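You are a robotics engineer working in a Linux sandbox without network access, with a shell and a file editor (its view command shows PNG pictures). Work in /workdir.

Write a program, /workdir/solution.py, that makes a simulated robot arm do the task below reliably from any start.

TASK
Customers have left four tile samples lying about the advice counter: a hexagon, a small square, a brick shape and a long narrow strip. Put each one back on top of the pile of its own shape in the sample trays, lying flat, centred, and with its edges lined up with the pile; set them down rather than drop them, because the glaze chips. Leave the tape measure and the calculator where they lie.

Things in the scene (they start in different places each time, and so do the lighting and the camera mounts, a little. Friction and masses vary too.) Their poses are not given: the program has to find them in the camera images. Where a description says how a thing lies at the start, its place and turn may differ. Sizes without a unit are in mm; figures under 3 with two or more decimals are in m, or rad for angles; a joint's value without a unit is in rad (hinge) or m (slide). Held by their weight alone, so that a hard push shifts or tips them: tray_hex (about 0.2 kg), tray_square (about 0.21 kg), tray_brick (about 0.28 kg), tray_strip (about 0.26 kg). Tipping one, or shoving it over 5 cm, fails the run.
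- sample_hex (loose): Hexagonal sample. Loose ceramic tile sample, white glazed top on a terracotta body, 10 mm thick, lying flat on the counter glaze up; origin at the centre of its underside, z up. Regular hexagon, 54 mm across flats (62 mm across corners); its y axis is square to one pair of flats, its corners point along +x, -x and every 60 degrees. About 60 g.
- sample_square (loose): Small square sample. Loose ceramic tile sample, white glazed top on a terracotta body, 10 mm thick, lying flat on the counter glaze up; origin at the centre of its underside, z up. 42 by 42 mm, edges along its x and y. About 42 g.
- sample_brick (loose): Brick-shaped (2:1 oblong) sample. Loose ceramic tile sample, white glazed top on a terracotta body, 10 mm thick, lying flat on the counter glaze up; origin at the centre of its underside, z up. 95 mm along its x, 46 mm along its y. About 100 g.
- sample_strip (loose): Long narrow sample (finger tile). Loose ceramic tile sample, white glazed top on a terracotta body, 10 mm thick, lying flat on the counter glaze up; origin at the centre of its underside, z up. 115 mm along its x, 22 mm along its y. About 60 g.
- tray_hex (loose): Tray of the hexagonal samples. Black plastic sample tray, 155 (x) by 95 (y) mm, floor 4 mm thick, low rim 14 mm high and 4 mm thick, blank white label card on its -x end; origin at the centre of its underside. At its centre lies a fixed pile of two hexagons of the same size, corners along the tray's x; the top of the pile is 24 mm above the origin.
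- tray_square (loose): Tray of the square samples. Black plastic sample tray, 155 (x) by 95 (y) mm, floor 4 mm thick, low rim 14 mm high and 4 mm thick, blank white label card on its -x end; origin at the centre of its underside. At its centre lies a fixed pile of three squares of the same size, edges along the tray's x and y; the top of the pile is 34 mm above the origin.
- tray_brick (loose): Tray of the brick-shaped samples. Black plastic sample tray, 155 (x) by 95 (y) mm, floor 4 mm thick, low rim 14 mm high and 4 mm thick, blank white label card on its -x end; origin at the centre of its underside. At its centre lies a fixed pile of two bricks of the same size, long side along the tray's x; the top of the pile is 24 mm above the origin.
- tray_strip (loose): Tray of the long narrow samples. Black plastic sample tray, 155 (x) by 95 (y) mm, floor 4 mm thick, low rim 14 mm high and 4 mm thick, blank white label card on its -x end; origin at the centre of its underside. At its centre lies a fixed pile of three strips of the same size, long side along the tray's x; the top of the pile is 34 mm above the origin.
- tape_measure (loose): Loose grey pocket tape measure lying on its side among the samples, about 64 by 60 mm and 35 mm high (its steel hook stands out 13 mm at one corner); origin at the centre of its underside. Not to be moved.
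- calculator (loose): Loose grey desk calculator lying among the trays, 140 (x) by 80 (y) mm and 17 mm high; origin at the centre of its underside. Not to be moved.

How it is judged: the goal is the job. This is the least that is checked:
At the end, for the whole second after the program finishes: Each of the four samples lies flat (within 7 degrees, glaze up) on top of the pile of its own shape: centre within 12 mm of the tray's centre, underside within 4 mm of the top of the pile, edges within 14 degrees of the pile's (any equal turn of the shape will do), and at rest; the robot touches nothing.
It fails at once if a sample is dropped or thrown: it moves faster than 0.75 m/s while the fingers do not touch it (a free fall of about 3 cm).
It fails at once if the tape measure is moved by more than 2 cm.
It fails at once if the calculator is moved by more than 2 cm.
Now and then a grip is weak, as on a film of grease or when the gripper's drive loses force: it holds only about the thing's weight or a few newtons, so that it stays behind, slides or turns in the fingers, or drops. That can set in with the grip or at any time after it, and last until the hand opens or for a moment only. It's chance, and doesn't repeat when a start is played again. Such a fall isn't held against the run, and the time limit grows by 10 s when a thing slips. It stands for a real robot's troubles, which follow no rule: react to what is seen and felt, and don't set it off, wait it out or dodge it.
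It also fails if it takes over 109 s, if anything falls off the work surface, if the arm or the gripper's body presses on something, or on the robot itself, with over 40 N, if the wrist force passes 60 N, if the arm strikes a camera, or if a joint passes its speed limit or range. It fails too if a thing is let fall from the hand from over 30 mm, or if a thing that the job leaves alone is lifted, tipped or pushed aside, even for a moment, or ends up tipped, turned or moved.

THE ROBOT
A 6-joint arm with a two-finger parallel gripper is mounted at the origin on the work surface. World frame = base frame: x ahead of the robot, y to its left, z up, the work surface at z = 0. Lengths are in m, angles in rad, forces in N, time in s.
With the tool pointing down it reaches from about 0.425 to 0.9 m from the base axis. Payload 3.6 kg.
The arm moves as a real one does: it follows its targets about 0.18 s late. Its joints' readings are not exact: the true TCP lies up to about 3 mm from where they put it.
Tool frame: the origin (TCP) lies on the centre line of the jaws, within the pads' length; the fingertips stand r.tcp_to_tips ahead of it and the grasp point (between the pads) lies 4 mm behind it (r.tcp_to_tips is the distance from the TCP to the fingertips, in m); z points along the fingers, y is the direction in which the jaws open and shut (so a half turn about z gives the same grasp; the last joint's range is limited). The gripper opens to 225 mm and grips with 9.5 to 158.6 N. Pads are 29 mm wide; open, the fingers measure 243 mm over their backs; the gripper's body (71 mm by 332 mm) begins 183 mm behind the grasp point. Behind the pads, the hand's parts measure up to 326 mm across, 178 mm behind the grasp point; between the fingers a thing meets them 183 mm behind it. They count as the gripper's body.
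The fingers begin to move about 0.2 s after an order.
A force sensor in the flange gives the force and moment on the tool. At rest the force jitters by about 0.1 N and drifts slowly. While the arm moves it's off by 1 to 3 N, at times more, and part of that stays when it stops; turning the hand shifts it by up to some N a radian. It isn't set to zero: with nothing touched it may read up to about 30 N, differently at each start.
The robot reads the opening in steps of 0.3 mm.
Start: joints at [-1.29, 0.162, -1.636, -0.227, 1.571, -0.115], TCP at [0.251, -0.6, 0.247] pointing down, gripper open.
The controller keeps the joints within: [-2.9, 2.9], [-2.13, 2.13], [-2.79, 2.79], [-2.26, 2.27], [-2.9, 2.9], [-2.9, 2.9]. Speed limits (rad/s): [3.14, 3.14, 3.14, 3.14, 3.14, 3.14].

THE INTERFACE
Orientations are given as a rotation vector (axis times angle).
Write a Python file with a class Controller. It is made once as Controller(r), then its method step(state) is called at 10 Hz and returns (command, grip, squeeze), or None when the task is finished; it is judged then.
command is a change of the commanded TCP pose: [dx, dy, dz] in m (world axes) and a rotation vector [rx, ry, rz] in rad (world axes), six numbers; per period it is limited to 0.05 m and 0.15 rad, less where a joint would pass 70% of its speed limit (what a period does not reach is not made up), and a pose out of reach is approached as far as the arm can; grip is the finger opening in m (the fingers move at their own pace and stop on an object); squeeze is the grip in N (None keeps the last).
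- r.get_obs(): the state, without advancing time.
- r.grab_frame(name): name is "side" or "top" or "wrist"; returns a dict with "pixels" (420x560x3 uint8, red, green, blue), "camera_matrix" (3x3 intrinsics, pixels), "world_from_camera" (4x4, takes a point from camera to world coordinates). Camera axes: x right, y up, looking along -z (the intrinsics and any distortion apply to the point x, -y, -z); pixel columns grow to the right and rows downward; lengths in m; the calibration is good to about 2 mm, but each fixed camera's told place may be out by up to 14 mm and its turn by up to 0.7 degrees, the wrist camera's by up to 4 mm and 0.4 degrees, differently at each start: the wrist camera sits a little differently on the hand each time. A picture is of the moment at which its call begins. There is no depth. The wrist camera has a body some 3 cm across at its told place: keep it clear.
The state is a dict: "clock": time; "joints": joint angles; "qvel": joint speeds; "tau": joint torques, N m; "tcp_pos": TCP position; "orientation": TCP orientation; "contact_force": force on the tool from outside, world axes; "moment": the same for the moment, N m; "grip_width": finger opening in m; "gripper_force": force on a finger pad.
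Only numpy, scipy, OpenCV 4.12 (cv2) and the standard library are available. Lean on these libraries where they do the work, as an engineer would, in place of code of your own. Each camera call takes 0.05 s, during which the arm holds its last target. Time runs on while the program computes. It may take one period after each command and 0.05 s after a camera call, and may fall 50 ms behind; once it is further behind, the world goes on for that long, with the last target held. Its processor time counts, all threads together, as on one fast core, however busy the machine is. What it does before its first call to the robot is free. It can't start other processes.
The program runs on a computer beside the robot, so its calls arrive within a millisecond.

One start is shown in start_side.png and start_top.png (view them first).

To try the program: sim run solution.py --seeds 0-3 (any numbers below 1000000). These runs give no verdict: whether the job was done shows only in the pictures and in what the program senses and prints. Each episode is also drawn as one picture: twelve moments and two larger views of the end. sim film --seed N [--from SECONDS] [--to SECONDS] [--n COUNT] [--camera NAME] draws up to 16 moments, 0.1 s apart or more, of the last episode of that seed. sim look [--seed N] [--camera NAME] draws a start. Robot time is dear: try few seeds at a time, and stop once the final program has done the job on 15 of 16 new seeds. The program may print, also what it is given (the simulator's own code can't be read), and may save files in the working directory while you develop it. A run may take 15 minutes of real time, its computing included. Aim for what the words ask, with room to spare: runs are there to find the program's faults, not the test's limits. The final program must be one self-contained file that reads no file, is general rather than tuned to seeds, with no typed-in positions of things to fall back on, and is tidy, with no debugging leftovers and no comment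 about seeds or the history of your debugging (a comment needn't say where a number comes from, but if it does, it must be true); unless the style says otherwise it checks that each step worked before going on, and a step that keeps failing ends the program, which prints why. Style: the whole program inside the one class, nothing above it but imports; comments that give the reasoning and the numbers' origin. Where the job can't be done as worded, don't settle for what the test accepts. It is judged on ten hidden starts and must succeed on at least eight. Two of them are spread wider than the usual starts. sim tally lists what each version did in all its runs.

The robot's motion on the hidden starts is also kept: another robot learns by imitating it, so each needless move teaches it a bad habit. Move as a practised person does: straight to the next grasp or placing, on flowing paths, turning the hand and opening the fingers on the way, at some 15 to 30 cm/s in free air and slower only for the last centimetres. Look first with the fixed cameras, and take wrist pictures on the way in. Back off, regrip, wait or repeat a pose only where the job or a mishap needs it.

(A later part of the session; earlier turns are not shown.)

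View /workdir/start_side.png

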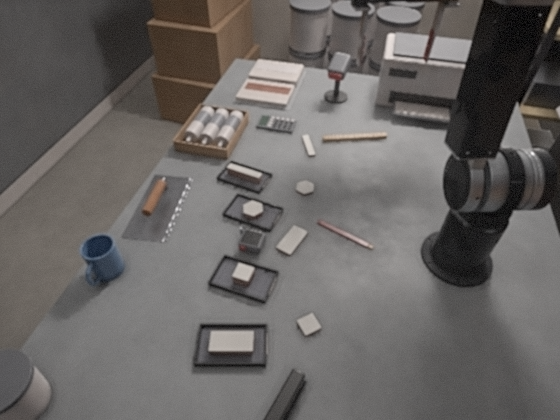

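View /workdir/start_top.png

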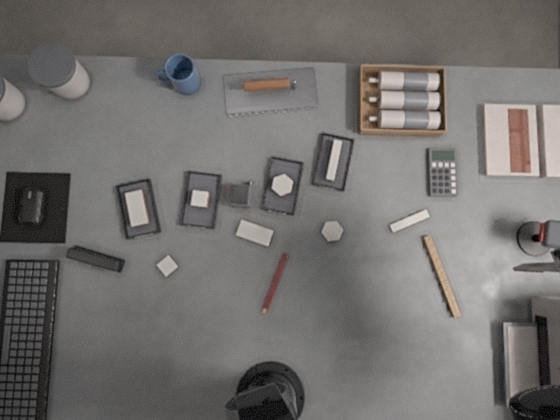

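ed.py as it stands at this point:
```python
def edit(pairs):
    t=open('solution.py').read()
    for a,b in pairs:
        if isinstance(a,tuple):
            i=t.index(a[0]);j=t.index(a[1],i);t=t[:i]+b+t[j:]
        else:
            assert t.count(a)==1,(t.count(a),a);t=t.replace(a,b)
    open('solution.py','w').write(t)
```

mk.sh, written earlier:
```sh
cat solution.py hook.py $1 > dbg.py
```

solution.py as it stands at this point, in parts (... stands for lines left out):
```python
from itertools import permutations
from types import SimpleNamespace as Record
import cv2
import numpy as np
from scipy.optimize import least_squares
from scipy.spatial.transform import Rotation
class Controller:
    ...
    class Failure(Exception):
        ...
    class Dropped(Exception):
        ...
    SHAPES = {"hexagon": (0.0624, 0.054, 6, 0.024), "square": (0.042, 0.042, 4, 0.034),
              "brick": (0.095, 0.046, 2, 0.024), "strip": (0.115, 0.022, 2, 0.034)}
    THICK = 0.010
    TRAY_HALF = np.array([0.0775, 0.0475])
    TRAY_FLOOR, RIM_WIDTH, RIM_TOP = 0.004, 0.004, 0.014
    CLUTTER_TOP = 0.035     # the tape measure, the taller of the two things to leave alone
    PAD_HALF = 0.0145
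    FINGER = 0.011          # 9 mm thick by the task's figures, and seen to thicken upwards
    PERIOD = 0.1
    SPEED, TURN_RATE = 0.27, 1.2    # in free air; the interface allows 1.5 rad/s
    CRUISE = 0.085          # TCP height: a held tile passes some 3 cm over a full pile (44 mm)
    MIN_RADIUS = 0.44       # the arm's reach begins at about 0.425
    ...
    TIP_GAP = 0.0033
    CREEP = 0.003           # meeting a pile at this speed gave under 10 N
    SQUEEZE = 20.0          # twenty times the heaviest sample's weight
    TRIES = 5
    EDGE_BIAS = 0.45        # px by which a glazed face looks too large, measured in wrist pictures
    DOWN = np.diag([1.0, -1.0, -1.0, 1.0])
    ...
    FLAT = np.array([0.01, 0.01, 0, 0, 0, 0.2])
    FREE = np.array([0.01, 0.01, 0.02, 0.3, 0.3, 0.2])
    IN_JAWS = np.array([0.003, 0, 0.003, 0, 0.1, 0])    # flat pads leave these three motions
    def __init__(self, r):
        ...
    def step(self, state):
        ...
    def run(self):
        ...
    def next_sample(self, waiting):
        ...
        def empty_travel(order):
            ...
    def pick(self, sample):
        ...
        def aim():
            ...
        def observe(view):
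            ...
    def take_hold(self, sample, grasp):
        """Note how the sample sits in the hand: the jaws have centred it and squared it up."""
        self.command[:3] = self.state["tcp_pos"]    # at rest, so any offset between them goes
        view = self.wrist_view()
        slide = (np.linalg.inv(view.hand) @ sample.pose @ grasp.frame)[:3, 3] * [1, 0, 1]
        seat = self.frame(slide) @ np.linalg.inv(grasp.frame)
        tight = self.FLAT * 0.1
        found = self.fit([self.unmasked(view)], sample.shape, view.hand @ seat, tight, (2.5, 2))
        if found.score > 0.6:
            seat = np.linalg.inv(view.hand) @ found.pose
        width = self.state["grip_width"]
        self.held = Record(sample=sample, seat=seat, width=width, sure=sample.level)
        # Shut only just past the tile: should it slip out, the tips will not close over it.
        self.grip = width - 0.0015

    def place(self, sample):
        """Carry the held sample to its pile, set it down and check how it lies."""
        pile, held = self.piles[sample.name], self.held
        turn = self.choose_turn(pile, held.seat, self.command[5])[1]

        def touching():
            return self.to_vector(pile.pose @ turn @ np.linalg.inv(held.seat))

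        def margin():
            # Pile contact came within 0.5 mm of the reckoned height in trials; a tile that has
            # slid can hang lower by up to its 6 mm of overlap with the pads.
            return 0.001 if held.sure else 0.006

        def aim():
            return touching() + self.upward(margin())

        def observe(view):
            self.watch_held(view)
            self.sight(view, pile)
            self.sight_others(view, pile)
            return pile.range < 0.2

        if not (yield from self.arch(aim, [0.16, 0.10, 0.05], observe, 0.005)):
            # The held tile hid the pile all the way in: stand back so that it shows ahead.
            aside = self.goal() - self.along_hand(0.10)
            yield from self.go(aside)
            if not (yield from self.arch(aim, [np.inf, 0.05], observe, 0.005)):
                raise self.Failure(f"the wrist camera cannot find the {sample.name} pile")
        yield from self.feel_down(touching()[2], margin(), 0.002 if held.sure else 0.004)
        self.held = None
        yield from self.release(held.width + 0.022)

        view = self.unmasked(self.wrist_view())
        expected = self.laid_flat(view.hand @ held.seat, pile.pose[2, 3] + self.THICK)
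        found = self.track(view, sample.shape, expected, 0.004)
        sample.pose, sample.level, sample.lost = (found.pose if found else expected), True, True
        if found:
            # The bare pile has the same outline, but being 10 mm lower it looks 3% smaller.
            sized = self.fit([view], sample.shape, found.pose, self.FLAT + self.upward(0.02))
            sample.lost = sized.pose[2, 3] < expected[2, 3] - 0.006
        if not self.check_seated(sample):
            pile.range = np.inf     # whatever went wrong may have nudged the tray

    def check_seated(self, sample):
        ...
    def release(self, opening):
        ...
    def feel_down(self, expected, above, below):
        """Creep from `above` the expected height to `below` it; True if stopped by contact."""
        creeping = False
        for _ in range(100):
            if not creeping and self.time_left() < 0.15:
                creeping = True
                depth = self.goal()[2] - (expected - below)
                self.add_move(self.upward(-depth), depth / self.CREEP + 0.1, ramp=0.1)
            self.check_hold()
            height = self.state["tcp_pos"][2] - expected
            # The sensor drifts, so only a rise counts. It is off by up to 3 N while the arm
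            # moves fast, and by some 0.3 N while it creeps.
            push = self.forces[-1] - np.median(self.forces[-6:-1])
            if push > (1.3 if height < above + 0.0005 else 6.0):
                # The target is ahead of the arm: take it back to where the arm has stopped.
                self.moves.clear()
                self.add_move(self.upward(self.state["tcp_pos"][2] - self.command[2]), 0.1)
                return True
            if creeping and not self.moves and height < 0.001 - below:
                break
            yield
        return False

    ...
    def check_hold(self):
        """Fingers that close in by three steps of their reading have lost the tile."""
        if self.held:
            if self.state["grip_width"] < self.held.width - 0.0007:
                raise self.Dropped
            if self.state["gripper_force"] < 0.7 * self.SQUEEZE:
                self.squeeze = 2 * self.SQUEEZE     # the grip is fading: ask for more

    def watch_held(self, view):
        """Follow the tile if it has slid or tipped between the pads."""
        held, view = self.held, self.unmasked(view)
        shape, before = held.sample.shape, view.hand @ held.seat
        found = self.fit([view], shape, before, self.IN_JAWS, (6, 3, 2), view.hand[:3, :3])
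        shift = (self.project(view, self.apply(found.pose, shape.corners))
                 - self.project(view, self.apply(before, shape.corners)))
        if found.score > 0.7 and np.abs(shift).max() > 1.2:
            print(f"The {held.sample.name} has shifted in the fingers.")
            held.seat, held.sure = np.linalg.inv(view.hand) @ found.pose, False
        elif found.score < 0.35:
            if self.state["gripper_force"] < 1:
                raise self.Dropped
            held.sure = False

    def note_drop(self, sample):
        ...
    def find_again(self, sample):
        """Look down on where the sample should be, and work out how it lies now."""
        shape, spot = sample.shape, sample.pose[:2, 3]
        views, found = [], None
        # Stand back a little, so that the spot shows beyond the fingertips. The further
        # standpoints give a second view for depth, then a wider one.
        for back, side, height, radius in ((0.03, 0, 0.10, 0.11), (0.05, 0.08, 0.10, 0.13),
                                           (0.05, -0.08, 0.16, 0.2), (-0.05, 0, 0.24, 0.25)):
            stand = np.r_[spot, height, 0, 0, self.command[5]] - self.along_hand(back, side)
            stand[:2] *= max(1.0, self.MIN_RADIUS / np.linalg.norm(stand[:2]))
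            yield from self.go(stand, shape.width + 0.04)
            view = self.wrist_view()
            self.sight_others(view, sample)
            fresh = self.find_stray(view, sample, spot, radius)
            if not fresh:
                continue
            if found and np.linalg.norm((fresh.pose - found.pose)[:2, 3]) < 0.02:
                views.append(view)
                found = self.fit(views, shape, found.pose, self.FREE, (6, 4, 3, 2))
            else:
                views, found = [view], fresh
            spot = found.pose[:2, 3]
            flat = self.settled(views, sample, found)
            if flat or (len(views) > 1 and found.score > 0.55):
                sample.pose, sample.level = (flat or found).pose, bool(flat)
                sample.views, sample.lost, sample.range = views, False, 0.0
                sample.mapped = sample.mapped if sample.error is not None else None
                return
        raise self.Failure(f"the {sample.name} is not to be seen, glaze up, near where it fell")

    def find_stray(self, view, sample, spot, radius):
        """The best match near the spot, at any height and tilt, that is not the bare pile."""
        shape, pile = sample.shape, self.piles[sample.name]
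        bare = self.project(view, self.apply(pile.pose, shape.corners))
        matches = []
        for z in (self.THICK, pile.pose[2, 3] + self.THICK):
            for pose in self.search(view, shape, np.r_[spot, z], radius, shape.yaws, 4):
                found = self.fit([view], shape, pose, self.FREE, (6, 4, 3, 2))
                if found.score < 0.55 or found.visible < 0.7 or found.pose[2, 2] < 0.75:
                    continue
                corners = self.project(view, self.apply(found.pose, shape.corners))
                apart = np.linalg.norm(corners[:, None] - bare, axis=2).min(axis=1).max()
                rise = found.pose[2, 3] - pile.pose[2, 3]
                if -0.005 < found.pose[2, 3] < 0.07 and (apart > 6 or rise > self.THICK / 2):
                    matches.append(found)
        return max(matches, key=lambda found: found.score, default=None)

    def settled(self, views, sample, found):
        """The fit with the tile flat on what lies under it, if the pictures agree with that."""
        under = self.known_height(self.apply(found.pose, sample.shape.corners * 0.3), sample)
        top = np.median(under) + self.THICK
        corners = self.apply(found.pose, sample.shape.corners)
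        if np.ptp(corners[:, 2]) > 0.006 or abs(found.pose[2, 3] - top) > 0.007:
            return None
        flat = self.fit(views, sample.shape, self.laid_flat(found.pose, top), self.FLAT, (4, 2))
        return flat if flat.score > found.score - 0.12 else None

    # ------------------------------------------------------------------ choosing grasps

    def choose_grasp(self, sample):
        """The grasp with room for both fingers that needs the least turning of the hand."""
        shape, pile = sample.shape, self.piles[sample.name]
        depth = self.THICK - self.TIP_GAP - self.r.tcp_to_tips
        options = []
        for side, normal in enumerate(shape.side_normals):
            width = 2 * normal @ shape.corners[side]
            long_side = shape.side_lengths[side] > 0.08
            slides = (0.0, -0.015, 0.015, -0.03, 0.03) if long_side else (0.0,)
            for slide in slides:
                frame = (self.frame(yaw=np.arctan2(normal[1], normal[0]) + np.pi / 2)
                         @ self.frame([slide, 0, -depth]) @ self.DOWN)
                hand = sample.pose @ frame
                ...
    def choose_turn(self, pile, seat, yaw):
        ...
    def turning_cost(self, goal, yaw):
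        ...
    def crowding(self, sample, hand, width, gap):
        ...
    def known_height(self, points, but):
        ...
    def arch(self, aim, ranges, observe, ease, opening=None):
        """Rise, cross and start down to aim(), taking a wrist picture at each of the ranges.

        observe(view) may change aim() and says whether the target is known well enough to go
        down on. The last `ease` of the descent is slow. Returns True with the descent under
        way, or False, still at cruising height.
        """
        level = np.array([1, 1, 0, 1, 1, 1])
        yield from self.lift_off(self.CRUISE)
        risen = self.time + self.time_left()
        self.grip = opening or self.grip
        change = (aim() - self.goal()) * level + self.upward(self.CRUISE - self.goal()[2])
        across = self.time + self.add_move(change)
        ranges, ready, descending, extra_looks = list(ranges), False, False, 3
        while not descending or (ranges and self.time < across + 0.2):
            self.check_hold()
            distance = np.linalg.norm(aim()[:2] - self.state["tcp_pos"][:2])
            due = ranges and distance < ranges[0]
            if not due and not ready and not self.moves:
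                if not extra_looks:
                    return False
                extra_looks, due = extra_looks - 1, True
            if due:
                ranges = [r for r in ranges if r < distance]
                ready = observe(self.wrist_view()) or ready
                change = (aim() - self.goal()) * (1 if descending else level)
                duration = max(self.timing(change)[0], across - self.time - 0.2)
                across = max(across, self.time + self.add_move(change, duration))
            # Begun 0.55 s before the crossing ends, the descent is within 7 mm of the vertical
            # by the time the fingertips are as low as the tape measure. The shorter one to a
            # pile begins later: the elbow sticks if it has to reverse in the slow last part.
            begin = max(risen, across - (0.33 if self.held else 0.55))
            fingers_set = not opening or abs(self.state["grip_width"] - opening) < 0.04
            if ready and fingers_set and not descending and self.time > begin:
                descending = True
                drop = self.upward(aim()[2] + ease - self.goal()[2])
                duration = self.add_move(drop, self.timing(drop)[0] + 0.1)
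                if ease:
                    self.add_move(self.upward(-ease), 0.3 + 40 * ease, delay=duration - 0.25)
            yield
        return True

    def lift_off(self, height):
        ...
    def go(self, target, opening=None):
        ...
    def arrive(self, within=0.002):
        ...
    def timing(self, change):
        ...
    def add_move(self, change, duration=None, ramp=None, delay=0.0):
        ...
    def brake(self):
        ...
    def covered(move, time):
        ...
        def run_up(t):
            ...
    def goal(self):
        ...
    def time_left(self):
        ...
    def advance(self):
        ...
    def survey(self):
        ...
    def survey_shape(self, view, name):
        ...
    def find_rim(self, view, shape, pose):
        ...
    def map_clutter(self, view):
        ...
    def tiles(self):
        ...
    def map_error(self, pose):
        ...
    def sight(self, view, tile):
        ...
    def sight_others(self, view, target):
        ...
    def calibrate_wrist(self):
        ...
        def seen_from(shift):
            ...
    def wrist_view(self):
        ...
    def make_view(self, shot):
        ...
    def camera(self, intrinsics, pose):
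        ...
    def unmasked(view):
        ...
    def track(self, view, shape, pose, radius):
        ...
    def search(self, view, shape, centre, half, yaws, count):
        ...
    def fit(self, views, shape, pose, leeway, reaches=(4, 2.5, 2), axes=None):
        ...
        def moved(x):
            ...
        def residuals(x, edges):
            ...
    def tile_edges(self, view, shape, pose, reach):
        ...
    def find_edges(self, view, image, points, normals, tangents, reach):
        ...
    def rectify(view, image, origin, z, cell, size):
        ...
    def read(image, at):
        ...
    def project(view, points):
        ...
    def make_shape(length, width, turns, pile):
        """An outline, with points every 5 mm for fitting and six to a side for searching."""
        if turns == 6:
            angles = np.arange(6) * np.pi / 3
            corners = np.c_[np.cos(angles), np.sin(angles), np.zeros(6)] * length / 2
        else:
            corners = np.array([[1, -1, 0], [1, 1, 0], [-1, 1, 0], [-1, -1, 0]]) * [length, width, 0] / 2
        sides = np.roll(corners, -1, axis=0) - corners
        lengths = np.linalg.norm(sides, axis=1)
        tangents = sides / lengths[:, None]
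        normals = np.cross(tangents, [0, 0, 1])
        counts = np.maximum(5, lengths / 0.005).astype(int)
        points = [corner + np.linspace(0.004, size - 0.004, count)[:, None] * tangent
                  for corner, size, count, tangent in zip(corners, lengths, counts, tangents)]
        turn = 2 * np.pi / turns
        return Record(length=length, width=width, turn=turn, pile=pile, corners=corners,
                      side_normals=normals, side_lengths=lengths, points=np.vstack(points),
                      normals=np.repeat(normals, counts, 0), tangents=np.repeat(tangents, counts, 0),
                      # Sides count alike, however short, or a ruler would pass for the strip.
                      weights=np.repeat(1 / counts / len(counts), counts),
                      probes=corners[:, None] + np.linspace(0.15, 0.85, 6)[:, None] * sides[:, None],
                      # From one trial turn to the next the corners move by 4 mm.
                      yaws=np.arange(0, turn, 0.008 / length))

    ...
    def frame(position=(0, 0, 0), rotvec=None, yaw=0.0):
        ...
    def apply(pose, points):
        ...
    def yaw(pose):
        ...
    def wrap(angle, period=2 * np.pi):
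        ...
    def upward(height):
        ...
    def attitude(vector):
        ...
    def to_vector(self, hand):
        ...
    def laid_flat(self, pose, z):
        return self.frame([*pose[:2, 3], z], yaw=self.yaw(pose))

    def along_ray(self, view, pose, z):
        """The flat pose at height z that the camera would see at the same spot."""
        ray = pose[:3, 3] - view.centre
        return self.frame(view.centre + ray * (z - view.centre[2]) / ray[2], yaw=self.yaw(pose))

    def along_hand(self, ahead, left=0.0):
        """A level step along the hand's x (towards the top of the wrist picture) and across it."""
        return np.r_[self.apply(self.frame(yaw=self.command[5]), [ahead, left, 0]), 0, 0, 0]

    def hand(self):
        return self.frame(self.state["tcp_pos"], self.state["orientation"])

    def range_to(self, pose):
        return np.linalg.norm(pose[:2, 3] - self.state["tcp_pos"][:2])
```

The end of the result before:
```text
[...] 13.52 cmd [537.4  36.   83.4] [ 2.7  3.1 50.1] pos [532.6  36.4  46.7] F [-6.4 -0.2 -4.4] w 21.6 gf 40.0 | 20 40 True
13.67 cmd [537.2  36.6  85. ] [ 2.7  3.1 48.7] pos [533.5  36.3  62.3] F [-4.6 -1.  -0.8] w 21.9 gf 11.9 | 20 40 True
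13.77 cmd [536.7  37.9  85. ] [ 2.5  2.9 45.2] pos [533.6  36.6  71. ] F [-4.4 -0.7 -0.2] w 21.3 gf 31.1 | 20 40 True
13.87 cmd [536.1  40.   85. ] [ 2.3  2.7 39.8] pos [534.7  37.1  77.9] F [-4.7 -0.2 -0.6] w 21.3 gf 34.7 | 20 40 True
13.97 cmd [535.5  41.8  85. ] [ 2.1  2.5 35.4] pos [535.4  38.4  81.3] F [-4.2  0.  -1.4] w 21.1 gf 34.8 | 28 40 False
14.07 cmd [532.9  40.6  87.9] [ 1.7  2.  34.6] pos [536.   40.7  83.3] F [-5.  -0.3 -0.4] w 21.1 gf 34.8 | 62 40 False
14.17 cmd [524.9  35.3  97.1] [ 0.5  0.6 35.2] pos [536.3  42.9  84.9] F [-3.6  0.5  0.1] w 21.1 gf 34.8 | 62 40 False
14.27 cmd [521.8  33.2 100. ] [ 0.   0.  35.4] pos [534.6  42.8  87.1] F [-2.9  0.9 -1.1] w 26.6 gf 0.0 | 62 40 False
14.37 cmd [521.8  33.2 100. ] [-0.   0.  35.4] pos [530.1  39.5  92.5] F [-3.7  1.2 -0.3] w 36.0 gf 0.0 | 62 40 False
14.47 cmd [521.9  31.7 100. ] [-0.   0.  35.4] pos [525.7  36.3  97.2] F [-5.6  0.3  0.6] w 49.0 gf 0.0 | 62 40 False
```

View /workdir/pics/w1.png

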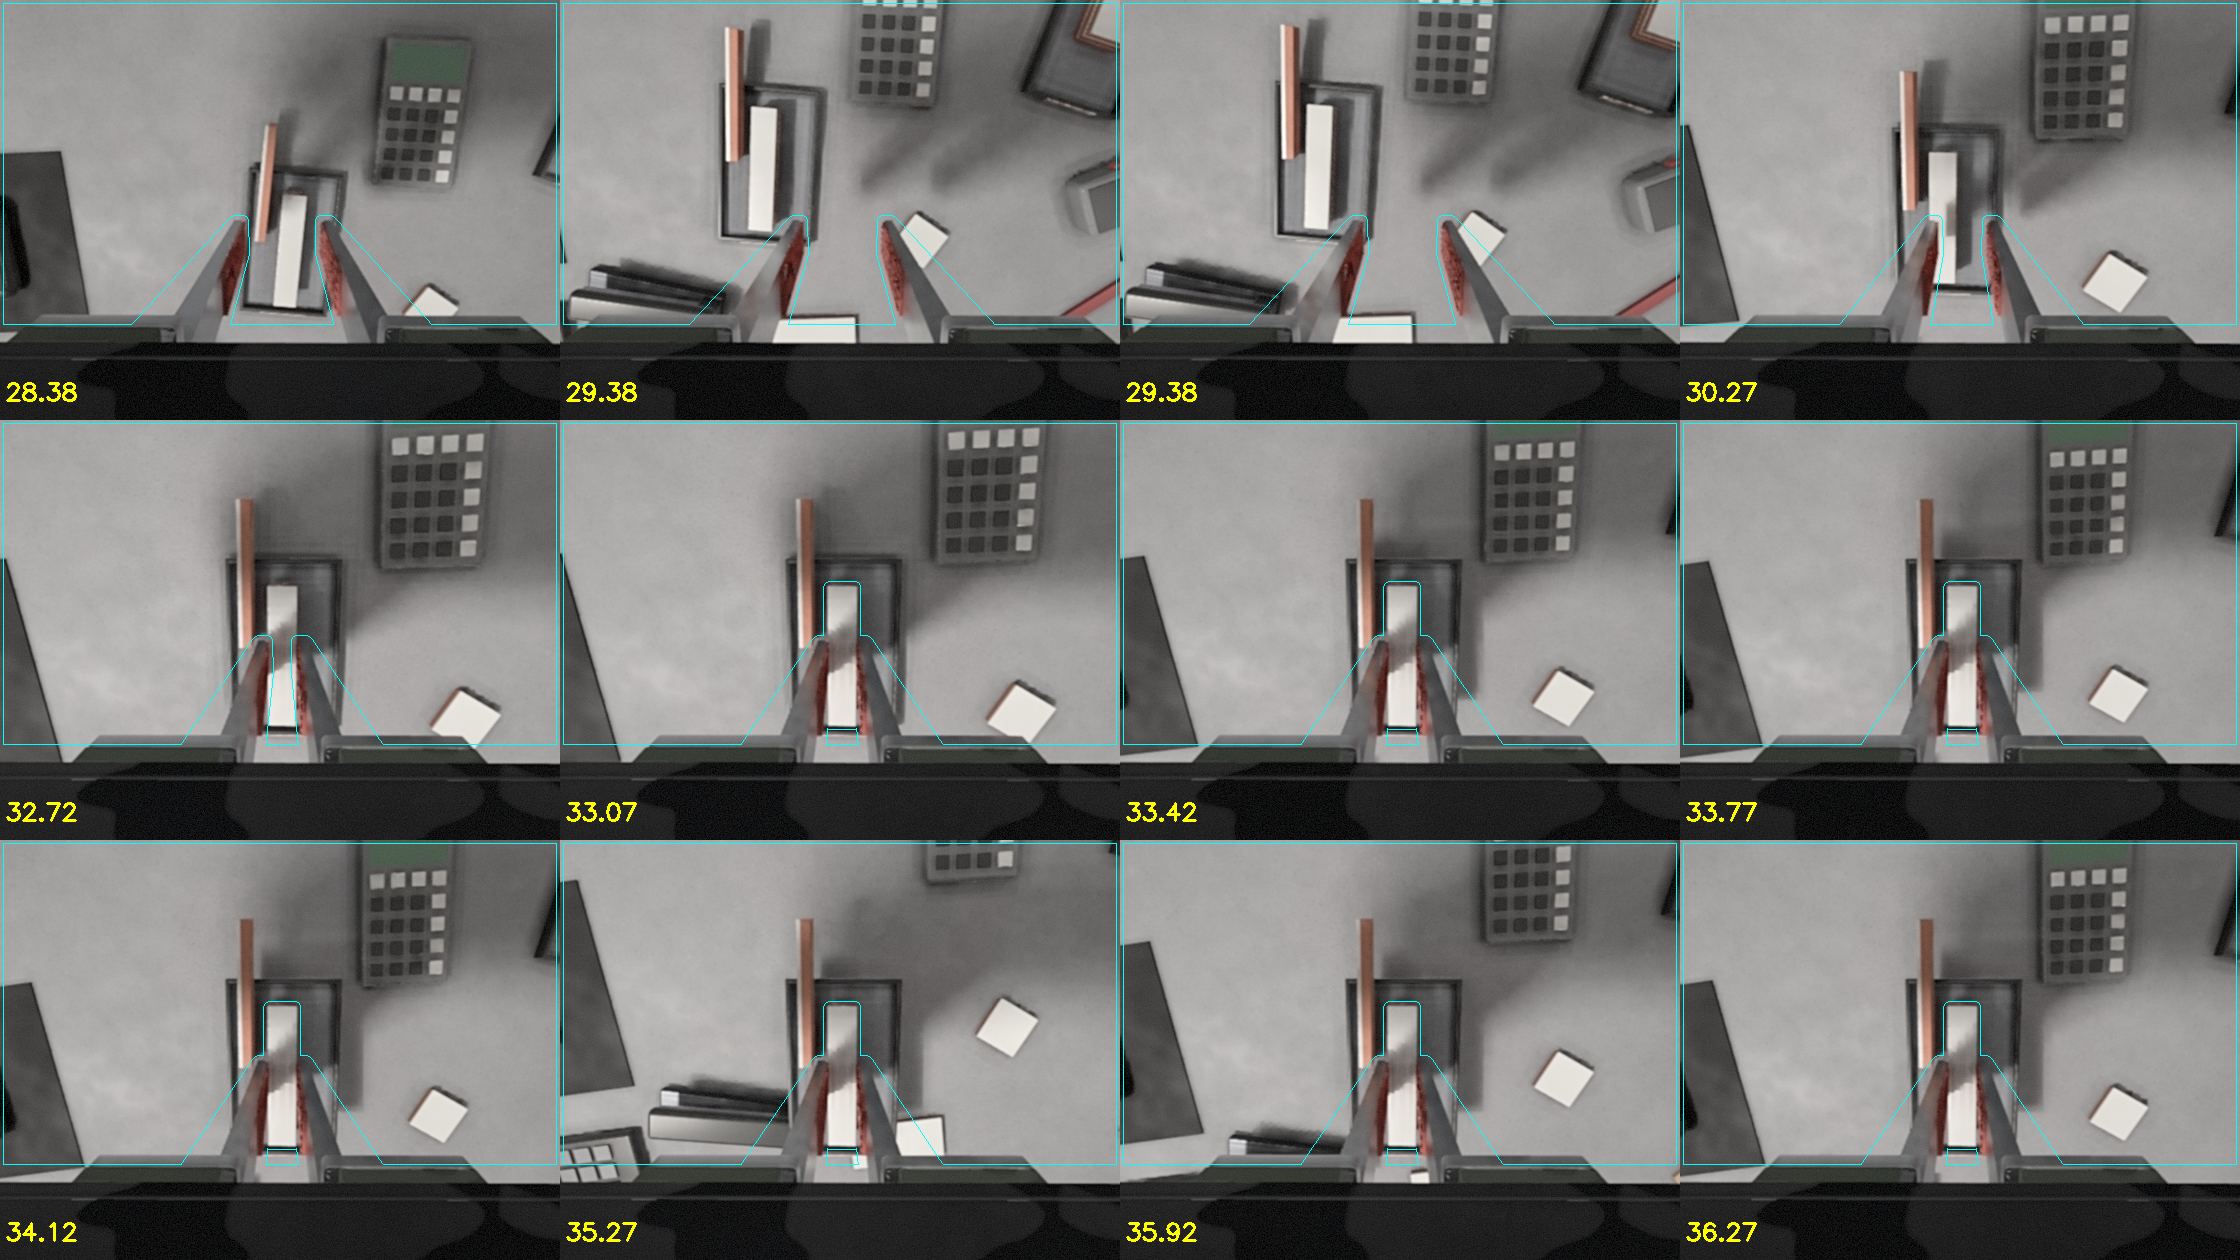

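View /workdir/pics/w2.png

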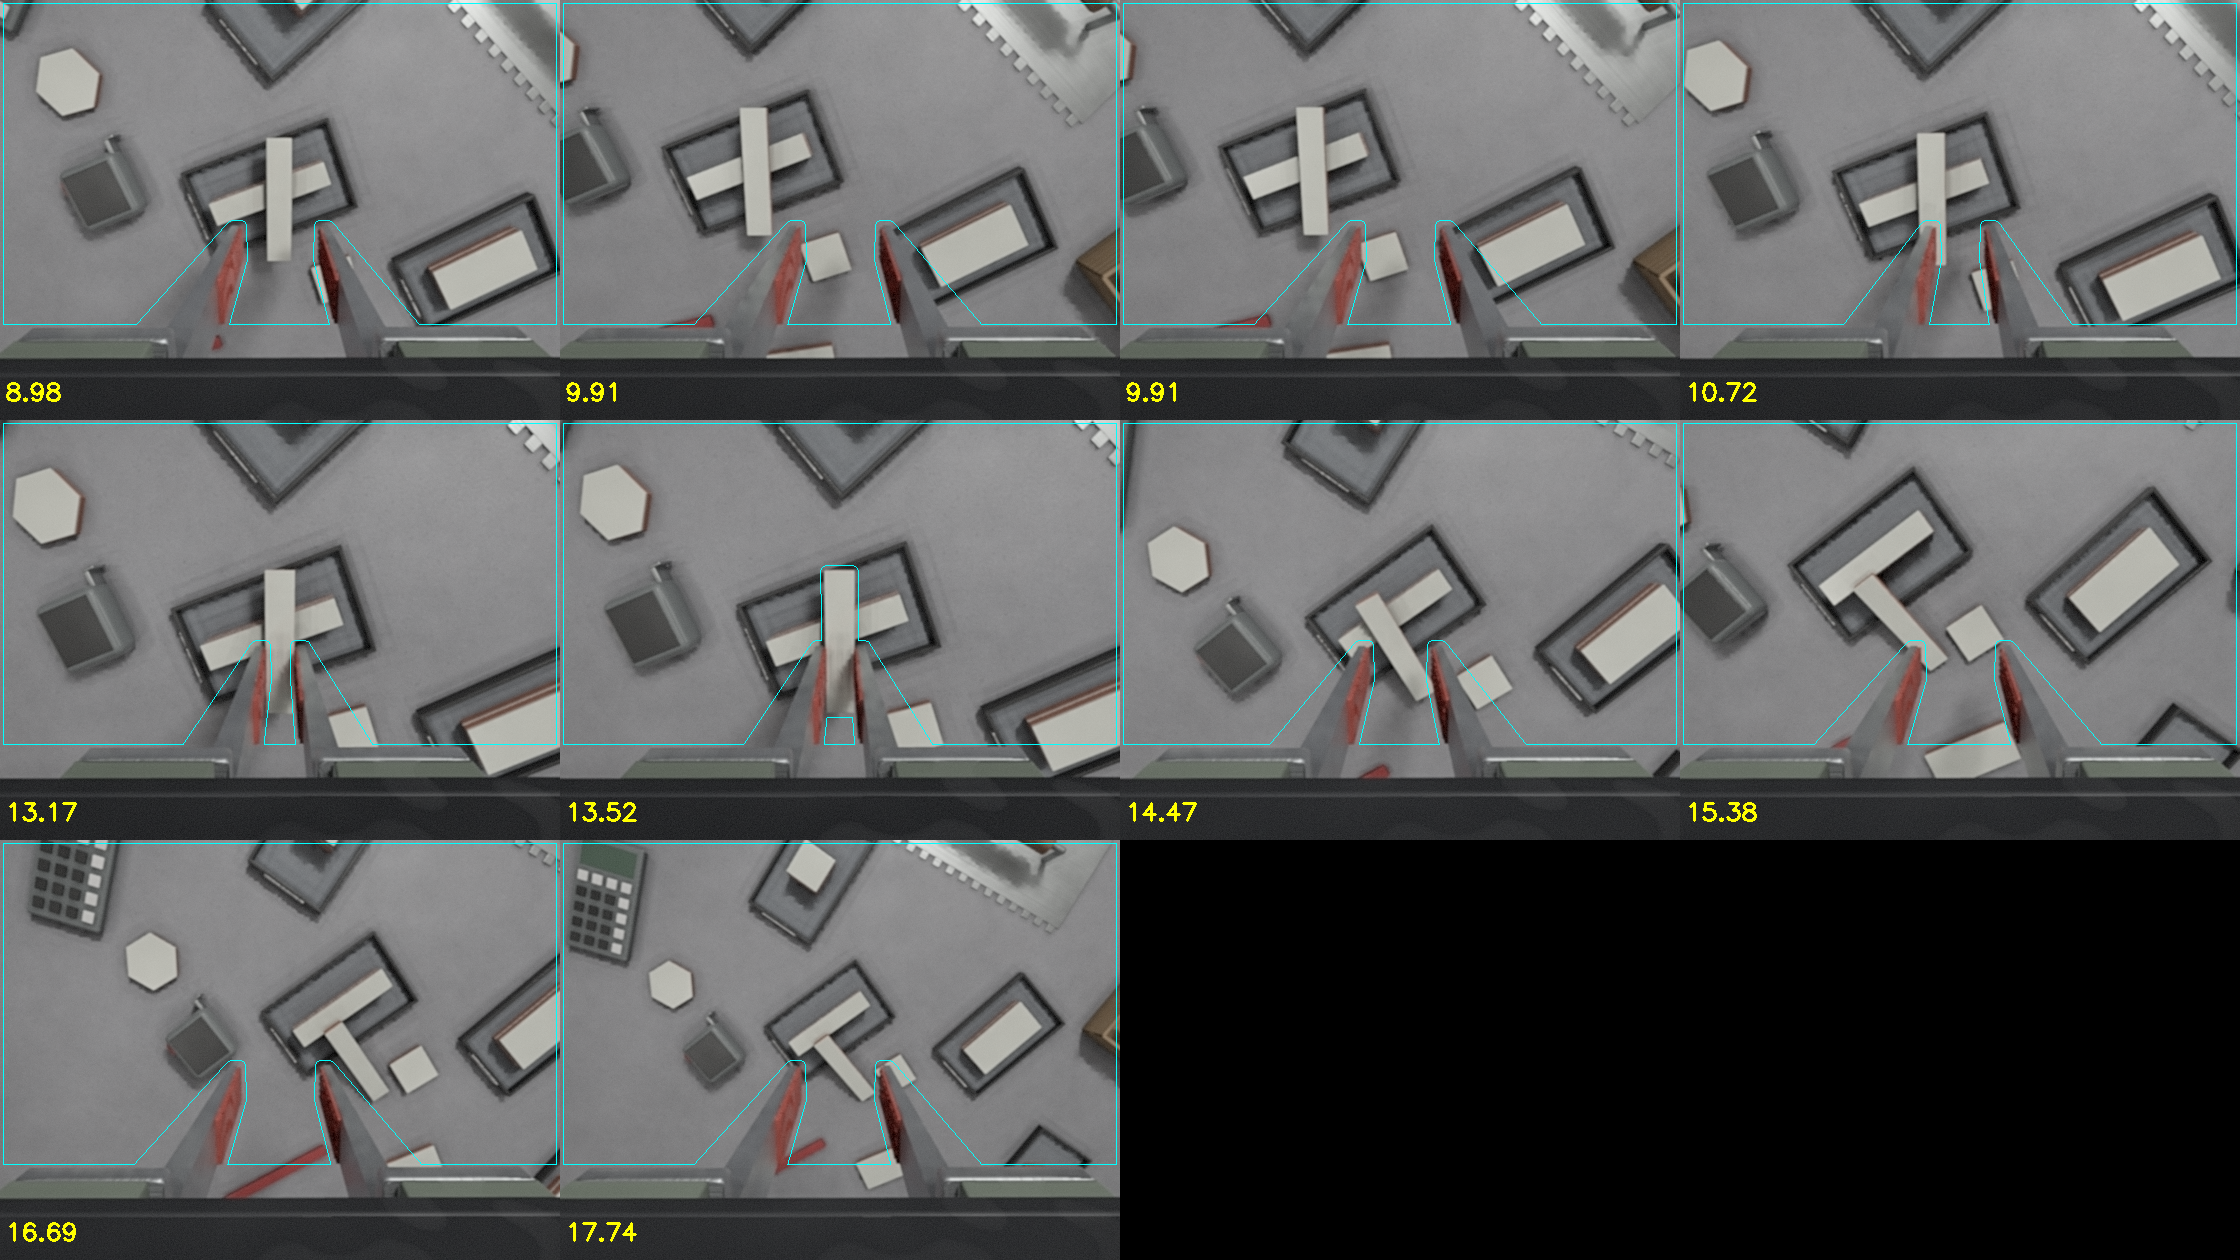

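```bash
cd /workdir; cat > rp.py <<'E'
import pickle,sys,numpy as np,cv2,time
from solution import Controller,Record
np.set_printoptions(precision=1,suppress=True,linewidth=200)
class R: tcp_to_tips=.008
def load(id):
    L,V,E=pickle.load(open('data/r_%s.pkl'%id,'rb'));c=Controller(R());vs=[]
    for t,px,M,ce,fo,hand,clear in V:
        v=c.make_view(dict(pixels=px,camera_matrix=np.eye(3),world_from_camera=np.eye(4)));v.matrix,v.centre,v.focal,v.hand,v.clear,v.t=M,ce,fo,hand,clear,t;vs.append(v)
    return c,L,vs,E
if __name__=='__main__':
    c,L,vs,E=load('33385');sh=c.shapes['strip'];ims=[]
    for v in vs:
        if v.t>15:
            im=v.pixels[...,::-1].copy()
            for z in(.01,.044):
                for p in c.search(v,sh,[.535,.04,z],.13,sh.yaws,4):
                    f=c.fit([v],sh,p,c.FREE,(6,4,3,2));print(v.t,z,p[:2,3]*1e3,f.pose[:3,3]*1e3,'%.0f'%np.degrees(np.arccos(f.pose[2,2])),'%.2f %.2f'%(f.score,f.visible))
                    cv2.polylines(im,[np.rint(c.project(v,c.apply(f.pose,sh.corners))).astype(np.int32)],True,(0,255,0))
            ims.append(im)
    cv2.imwrite('pics/w.png',np.hstack(ims))
E
python3 rp.py
```

View /workdir/pics/w.png

```text
15.375 0.01 [555.  58.] [553.9  54.2  29. ] 10 0.60 1.00
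15.375 0.01 [545.  26.] [540.8  23.4 -19. ] 22 0.76 1.00
15.375 0.01 [537.  64.] [542.6  57.5  34.5] 1 0.94 1.00
15.375 0.01 [523.  38.] [528.1  35.2  13.7] 15 0.43 1.00
15.375 0.044 [545.  58.] [542.6  57.3  35.6] 2 0.94 1.00
15.375 0.044 [511.  12.] [517.8  11.8  71.4] 16 0.87 0.95
15.375 0.044 [561.  22.] [565.6  18.2  64.7] 8 0.48 1.00
15.375 0.044 [535.  30.] [531.5  30.9  50.3] 11 0.48 1.00
16.6917 0.01 [503.  -6.] [504.8   3.4  27.3] 17 0.99 1.00
16.6917 0.01 [555.  52.] [550.3  54.2  21.9] 9 0.67 1.00
16.6917 0.01 [507.   8.] [504.9   3.5  27.7] 17 0.99 1.00
16.6917 0.01 [541.  56.] [544.1  58.4  32.5] 0 0.94 1.00
16.6917 0.044 [547.  62.] [544.4  58.5  33.7] 2 0.94 1.00
16.6917 0.044 [511.  22.] [511.2  22.8  46.8] 16 0.84 1.00
16.6917 0.044 [505.   2.] [504.9   3.6  28.7] 17 0.97 1.00
16.6917 0.044 [559.  88.] [557.4  86.4  38.9] 1 0.68 1.00
17.7417 0.01 [541.  58.] [543.2  57.1  32. ] 3 0.93 1.00
17.7417 0.01 [555.  52.] [553.6  52.9  27.2] 8 0.64 1.00
17.7417 0.01 [503.   6.] [505.4   2.2  32.5] 19 0.99 1.00
17.7417 0.01 [507.  20.] [512.1  23.1  37.5] 16 0.64 1.00
17.7417 0.044 [545.  60.] [543.5  57.4  35.7] 2 0.93 1.00
17.7417 0.044 [511.  14.] [517.3  20.8  69.7] 13 0.88 1.00
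17.7417 0.044 [507.   0.] [506.7   3.1  38.3] 20 0.99 1.00
17.7417 0.044 [565.  82.] [563.   81.4  45.6] 4 0.67 1.00
```

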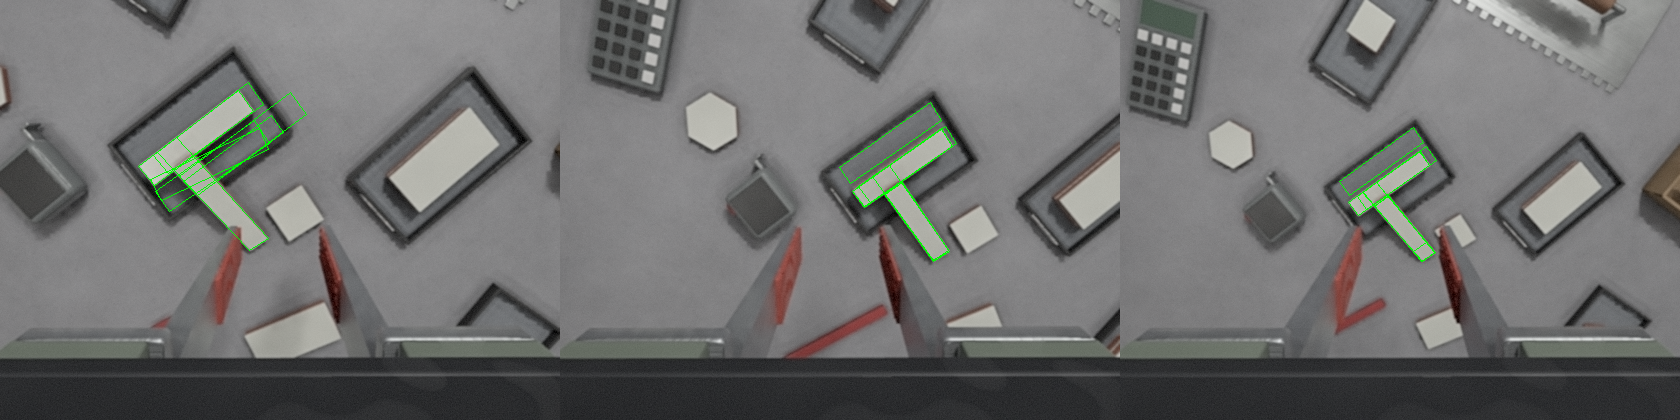

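```bash
cd /workdir; python3 - <<'E'
from ed import edit
edit([
("""        width = self.state["grip_width"]
        self.held = Record(sample=sample, seat=seat, width=width, sure=sample.level)
        # Shut only just past the tile: should it slip out, the tips will not close over it.
        self.grip = width - 0.0015
""","""        self.held = Record(sample=sample, seat=seat, width=grasp.width, sure=sample.level)
        # Shut only just past the tile, so that the tips do not close far over one that slips out.
        # The pads were seen to give by 0.4 mm at 20 N and by 0.9 mm at 40 N.
        self.grip = grasp.width - 0.0022
"""),
(("""        if not (yield from self.arch(aim, [0.16""","""        view = self.unmasked(self.wrist_view())"""),'''        hidden = pile.range >= 0.2 and self.range_to(pile.pose) < 0.05
        if hidden or not (yield from self.arch(aim, [0.16, 0.10, 0.05], observe, 0.005)):
            # The held tile hides the pile: stand back so that it shows ahead.
            above = np.r_[pile.pose[:2, 3], self.CRUISE, 0, 0, touching()[5]]
            yield from self.go(self.stepped(above, -0.06 - sample.shape.length / 2, 0.04))
            if not (yield from self.arch(aim, [np.inf, 0.05], observe, 0.005)):
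                raise self.Failure(f"the wrist camera cannot find the {sample.name} pile")
        yield from self.feel_down(touching()[2], margin(), 0.002 if held.sure else 0.004)
        if self.state["grip_width"] < held.width - 0.001:
            # The tips have ridden up on to the tile's edges, and would drag it as they open.
            self.add_move(self.upward(0.004), 0.1)
        self.held = None
        yield from self.release(held.width + 0.022)

'''),
(('''        """Fingers that close in by''','''    def watch_held'''),'''        """Fingers that have closed in and feel nothing have lost the tile."""
        if self.held:
            force = self.state["gripper_force"]
            if self.state["grip_width"] < self.held.width - 0.0013 and force < 2:
                raise self.Dropped
            if force < 0.7 * self.SQUEEZE:
                self.squeeze = 2 * self.SQUEEZE     # the grip is fading: ask for more

'''),
(("""        # Stand back a little, so""","""    # ------------------------------------------------------------------ choosing"""),'''        # Stand back a little, so that the spot shows beyond the fingertips. The further
        # standpoints give a second view for depth, then wider ones.
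        for back, side, height, radius in ((0.04, 0, 0.10, 0.11), (0.07, 0.08, 0.10, 0.13),
                                           (0.07, -0.07, 0.12, 0.16), (0.02, 0, 0.22, 0.25),
                                           (0.08, 0.05, 0.14, 0.2)):
            above = np.r_[spot, height, 0, 0, self.command[5]]
            yield from self.go(self.stepped(above, -back, side), shape.width + 0.04)
            view = self.wrist_view()
            self.sight_others(view, sample)
            fresh = self.find_stray(view, sample, spot, radius)
            if not fresh:
                continue
            joint = found and max((self.fit([*views, view], shape, match.pose, self.FREE, self.FAR)
                                   for match in (found, fresh)), key=lambda fit: fit.score)
            if joint and joint.score > max(found.score, fresh.score) - 0.15:
                views, found = [*views, view], joint
            else:
                views, found = [view], fresh
            spot = found.pose[:2, 3]
            flat = self.settled(views, sample, found)
            if flat or len(views) > 1:
                sample.pose, sample.level = (flat or found).pose, bool(flat)
                sample.views, sample.lost, sample.range = views, False, 0.0
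                sample.mapped = sample.mapped if sample.error is not None else None
                return
        raise self.Failure(f"the {sample.name} is not to be seen, glaze up, near where it fell")

    def find_stray(self, view, sample, spot, radius):
        """The best white match near the spot, at any height and slant, that is not the pile."""
        shape, pile = sample.shape, self.piles[sample.name]
        counter = np.median(view.grey[::8, ::8][view.clear[::8, ::8] > 0])
        starts = [pose for z in (self.THICK, shape.pile + self.THICK)
                  for pose in self.search(view, shape, np.r_[spot, z], radius, shape.yaws, 4)]
        matches = []
        for start in starts:
            inside = self.read(view.grey, self.project(view, self.apply(start, shape.face))[None])
            if np.median(inside) < 0.9 * counter:       # a tray's floor, a shadow, terracotta
                continue
            found = self.fit([view], shape, start, self.FREE, self.FAR)
            # A tile that leans on a rim or a pile needs a leaning start.
            for lean in ([0, 0.3, 0], [0, -0.3, 0], [0.3, 0, 0], [-0.3, 0, 0]):
                if found.score < 0.85:
                    other = self.fit([view], shape, start @ self.frame(rotvec=lean), self.FREE,
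                                     self.FAR)
                    found = max(found, other, key=lambda fit: fit.score)
            if (found.score < 0.65 or found.visible < 0.7 or found.pose[2, 2] < np.cos(0.7)
                    or not -0.005 < found.pose[2, 3] < 0.065):
                continue
            # Nothing but the pile itself, its tray perhaps nudged, can lie level at its height
            # so near its place. Gripping that would lift the whole tray.
            offset = (found.pose - pile.pose)[:3, 3]
            if (np.linalg.norm(offset[:2]) < 0.03 and -0.01 < offset[2] < self.THICK / 2
                    and found.pose[2, 2] > np.cos(0.17)):
                continue
            matches.append(found)
        return max(matches, key=lambda fit: fit.score, default=None)

    def settled(self, views, sample, found):
        """The fit with the tile flat on what lies under it, if the pictures agree with that."""
        shape = sample.shape
        top = self.known_height(self.apply(found.pose, shape.face), sample).max() + self.THICK
        corners = self.apply(found.pose, shape.corners)
        if np.ptp(corners[:, 2]) > 0.006 or abs(found.pose[2, 3] - top) > 0.005:
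            return None
        flat = self.fit(views, shape, self.laid_flat(found.pose, top), self.FLAT)
        return flat if flat.score > max(0.7, found.score - 0.12) else None

'''),
("""    IN_JAWS =""","""    FAR = (8, 5, 3, 2)      # px to look for edges, round by round, when the start is rough
    IN_JAWS ="""),
("extra_looks = list(ranges), False, False, 3","extra_looks = list(ranges), False, False, 2"),
("""                self.check_hold()""","""XX""") if 0 else ("""                      # Sides count alike""","""                      face=np.vstack([corners * 0.15, *(np.vstack(points) * s for s in (0.5, 0.85))]),
                      # Sides count alike"""),
(("""    def along_hand""","""    def hand(self)"""),'''    def stepped(self, vector, ahead, left):
        """A hand pose shifted along its own x (up in the wrist picture) and across, within reach."""
        moved = vector + np.r_[self.apply(self.frame(yaw=vector[5]), [ahead, left, 0]), 0, 0, 0]
        moved[:2] *= max(1.0, self.MIN_RADIUS / np.linalg.norm(moved[:2]))
        return moved

'''),
])
E
cat > t2.py <<'E'
from rp import *
for id,t0,t1,spot in(('33385',8.9,18,[.535,.04]),('35317',28,30,None)):
    c,L,vs,E=load(id)
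    pp=[e[7] for e in E if e[1]=='strip' and e[2]=='P' and e[3] and e[0]<t0][-1]
    c.piles={'strip':Record(pose=pp)};s=Record(shape=c.shapes['strip'],name='strip')
    for v in vs:
        if t0<v.t<t1:
            t=time.process_time();f=c.find_stray(v,s,pp[:2,3],.13)
            print(id,v.t,f and (f.pose[:3,3]*1e3,'%.0f'%np.degrees(np.arccos(f.pose[2,2])),'%.2f'%f.score),'%.2f s'%(time.process_time()-t))
E
python3 t2.py
```

```text
33385 8.9833 (array([547.6,  48.2,  44.6]), '4', '0.96') 0.13 s
33385 9.9083 (array([546.4,  47.4,  41.5]), '6', '0.95') 0.09 s
33385 9.9083 (array([545.9,  47.7,  38.9]), '11', '0.94') 0.06 s
33385 10.7167 (array([547.2,  47.7,  42.5]), '5', '0.94') 0.16 s
33385 13.1667 None 0.17 s
33385 13.5167 None 0.13 s
33385 14.4667 (array([520.4,  36.3,  43.4]), '13', '0.98') 0.10 s
33385 15.375 None 0.16 s
33385 16.6917 (array([505. ,   3.8,  28.8]), '18', '0.99') 0.15 s
33385 17.7417 (array([505.5,   2.3,  33.2]), '19', '0.99') 0.15 s
Traceback (most recent call last):
  File "/workdir/t2.py", line 4, in <module>
    pp=[e[7] for e in E if e[1]=='strip' and e[2]=='P' and e[3] and e[0]<t0][-1]
       ~~~~~~~~~~~~~~~~~~~~~~~~~~~~~~~~~~~~~~~~~~~~~~~~~~~~~~~~~~~~~~~~~~~~~^^^^
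IndexError: list index out of range
```

```bash
cd /workdir; python3 - <<'E'
from ed import edit
edit([
(("""            found = self.fit([view], shape, start, self.FREE, self.FAR)
            # A tile that""","""        return max(matches, key"""),'''            # A tile that leans on a rim or a pile needs a leaning start.
            for lean in ([0, 0, 0], [0, 0.3, 0], [0, -0.3, 0], [0.3, 0, 0], [-0.3, 0, 0]):
                found = self.fit([view], shape, start @ self.frame(rotvec=lean), self.FREE, self.FAR)
                tilt = np.arccos(min(found.pose[2, 2], 1.0))
                # Nothing but the pile itself, its tray perhaps nudged, can lie level at its
                # height so near its place. Gripping that would lift the whole tray.
                offset = (found.pose - pile.pose)[:3, 3]
                if (np.linalg.norm(offset[:2]) < 0.03 and -0.01 < offset[2] < self.THICK / 2
                        and tilt < 0.17 and found.score > 0.65):
                    break
                if (found.score > 0.65 and found.visible > 0.65 and tilt < 0.7
                        and -0.005 < found.pose[2, 3] < 0.065):
                    matches.append(found)
                    if found.score > 0.9:
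                        break
'''),
])
E
sed -i "s/pp=\[e\[7\] for e in E if e\[1\]=='strip' and e\[2\]=='P' and e\[3\] and e\[0\]<t0\]\[-1\]/pp=[e[7] for e in E if e[1]=='strip' and e[2]=='P'][0]/" t2.py; python3 t2.py; sh mk.sh inj.py; sim run dbg.py --seeds 7-10
```

```text
33385 8.9833 (array([547.6,  48.2,  44.6]), '4', '0.96') 0.14 s
33385 9.9083 (array([546.4,  47.4,  41.5]), '6', '0.95') 0.09 s
33385 9.9083 (array([545.9,  47.7,  38.9]), '11', '0.94') 0.07 s
33385 10.7167 (array([547.2,  47.7,  42.5]), '5', '0.94') 0.17 s
33385 13.1667 None 0.15 s
33385 13.5167 None 0.17 s
33385 14.4667 (array([520.4,  36.3,  43.4]), '13', '0.98') 0.16 s
33385 15.375 (array([516.6,  13.2,  64.5]), '39', '0.72') 0.20 s
33385 16.6917 (array([505. ,   3.8,  28.8]), '18', '0.99') 0.17 s
33385 17.7417 (array([505.5,   2.3,  33.2]), '19', '0.99') 0.23 s
35317 28.375 (array([494.4, 350.7,  40.1]), '3', '0.98') 0.18 s
35317 29.3833 (array([508. , 347.7,  39.1]), '22', '0.68') 0.18 s
35317 29.3833 (array([508.2, 347.9,  38.2]), '21', '0.67') 0.18 s
seed 7: ran (53.28 s, 1.02 s of it while the program computed)
  peaks (forces smoothed over 0.04 s; joint_speed as a share of its limit): {'wrist_N': 6.01, 'joint_speed': 0.44}
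  printed:
    id 33385
    inject strip at strip h 0.03400000000000003 t 7.7
    The strip slipped out at 8.1 s.
     found strip level True z 44.0 tilt 0.0 views 1 t 9.1
    The strip lies on its pile, 10.2 mm off centre and 69.4 degrees askew.
     grasp cost 2.0 w 22 tight False
    The strip lies on its pile, 0.2 mm off centre and 0.5 degrees askew.
    inject square at brick h 0.02400000000000002 t 19.7
    The square slipped out at 20.1 s.
     found square level False z 15.6 tilt 16.7 views 2 t 22.1
     grasp cost 7.3 w 42 tight False
    The square lies on its pile, 1.3 mm off centre and 0.0 degrees askew.
    inject hexagon at hexagon h 0.02400000000000002 t 38.3
    The hexagon slipped out at 38.7 s.
     found hexagon level True z 24.0 tilt 0.0 views 1 t 39.7
     grasp cost 1.9 w 54 tight False
    The hexagon lies on its pile, 0.3 mm off centre and 0.2 degrees askew.
    The brick lies on its pile, 0.6 mm off centre and 0.2 degrees askew.
    All four samples are on their piles after 52.0 s.
seed 8: ran (63.79 s, 1.39 s of it while the program computed)
  peaks (forces smoothed over 0.04 s; joint_speed as a share of its limit): {'wrist_N': 6.12, 'joint_speed': 0.62}
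  printed:
    id 37499
    inject hexagon at hexagon h 0.02400000000000002 t 7.9
    The hexagon slipped out at 8.3 s.
     found hexagon level False z 27.7 tilt 18.3 views 2 t 10.3
     grasp cost 2.2 w 54 tight False
    The hexagon lies on its pile, 1.5 mm off centre and 0.4 degrees askew.
    inject square at square h 0.014 t 25.0
    The square slipped out at 25.4 s.
     found square level False z 16.7 tilt 18.8 views 2 t 27.4
     grasp cost 8.7 w 42 tight False
    The fingers did not close on the square's sides.
     found square level False z 15.2 tilt 16.5 views 2 t 34.1
     grasp cost 8.2 w 42 tight False
    The square lies on its pile, 1.6 mm off centre and 0.1 degrees askew.
    inject brick at brick h 0.02400000000000002 t 48.2
    The brick slipped out at 48.6 s.
     found brick level True z 10.0 tilt 0.0 views 1 t 49.5
     grasp cost 8.9 w 95 tight False
    The brick lies on its pile, 0.5 mm off centre and 0.2 degrees askew.
    The strip lies on its pile, 0.2 mm off centre and 0.1 degrees askew.
    All four samples are on their piles after 62.5 s.
seed 9: ran (56.57 s, 1.17 s of it while the program computed)
  peaks (forces smoothed over 0.04 s; joint_speed as a share of its limit): {'wrist_N': 5.86, 'joint_speed': 0.4}
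  printed:
    id 35865
    inject strip at brick h 0.02400000000000002 t 7.7
    The strip slipped out at 8.1 s.
     found strip level True z 24.0 tilt 0.0 views 1 t 9.1
     grasp cost 2.9 w 22 tight False
    The strip has shifted in the fingers.
    The strip has shifted in the fingers.
    The strip has shifted in the fingers.
    The strip lies on its pile, 1.0 mm off centre and 0.1 degrees askew.
    inject hexagon at hexagon h 0.02400000000000002 t 25.2
    The hexagon slipped out at 25.6 s.
     found hexagon level True z 24.0 tilt 0.0 views 1 t 26.6
     grasp cost 0.9 w 54 tight False
    The hexagon lies on its pile, 0.5 mm off centre and 0.1 degrees askew.
     found strip level True z 44.0 tilt 0.0 views 2 t 33.3
    The strip lies on its pile, 0.7 mm off centre and 0.0 degrees askew.
    inject brick at brick h 0.02400000000000002 t 37.8
    The brick slipped out at 38.2 s.
     found brick level True z 10.0 tilt 0.0 views 1 t 39.2
     grasp cost 9.4 w 95 tight False
    The brick lies on its pile, 0.7 mm off centre and 0.1 degrees askew.
    The square lies on its pile, 0.3 mm off centre and 0.0 degrees askew.
    All four samples are on their piles after 55.3 s.
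seed 10: ran (73.31 s, 2.71 s of it while the program computed)
  peaks (forces smoothed over 0.04 s; joint_speed as a share of its limit): {'wrist_N': 6.11, 'joint_speed': 0.36}
  printed:
    id 38063
    inject strip at hexagon h 0.02400000000000002 t 7.8
    The strip slipped out at 8.2 s.
     found strip level False z 28.2 tilt 13.3 views 2 t 12.6
     grasp cost 2.3 w 22 tight False
    The strip slipped out at 16.8 s.
     found strip level False z 27.9 tilt 14.1 views 2 t 21.0
     grasp cost 3.5 w 22 tight False
    The strip has shifted in the fingers.
    The strip has shifted in the fingers.
    The strip lies on its pile, 0.9 mm off centre and 0.0 degrees askew.
    inject brick at brick h 0.02400000000000002 t 39.4
    The brick slipped out at 39.8 s.
     found brick level False z 14.8 tilt 14.4 views 2 t 41.6
     grasp cost 8.7 w 95 tight False
    The brick lies on its pile, 1.2 mm off centre and 0.2 degrees askew.
    inject square at square h 0.03400000000000003 t 59.0
    The square slipped out at 59.4 s.
     found square level True z 10.0 tilt 0.0 views 1 t 60.4
     grasp cost 2.1 w 42 tight False
    The square lies on its pile, 0.6 mm off centre and 0.4 degrees askew.
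    The hexagon lies on its pile, 0.3 mm off centre and 0.4 degrees askew.
    All four samples are on their piles after 72.0 s.
seed 7 drawn, picture: /workdir/pics/film_33_7.png
seed 8 drawn, picture: /workdir/pics/film_33_8.png
seed 9 drawn, picture: /workdir/pics/film_33_9.png
seed 10 drawn, picture: /workdir/pics/film_33_10.png
4 run
```

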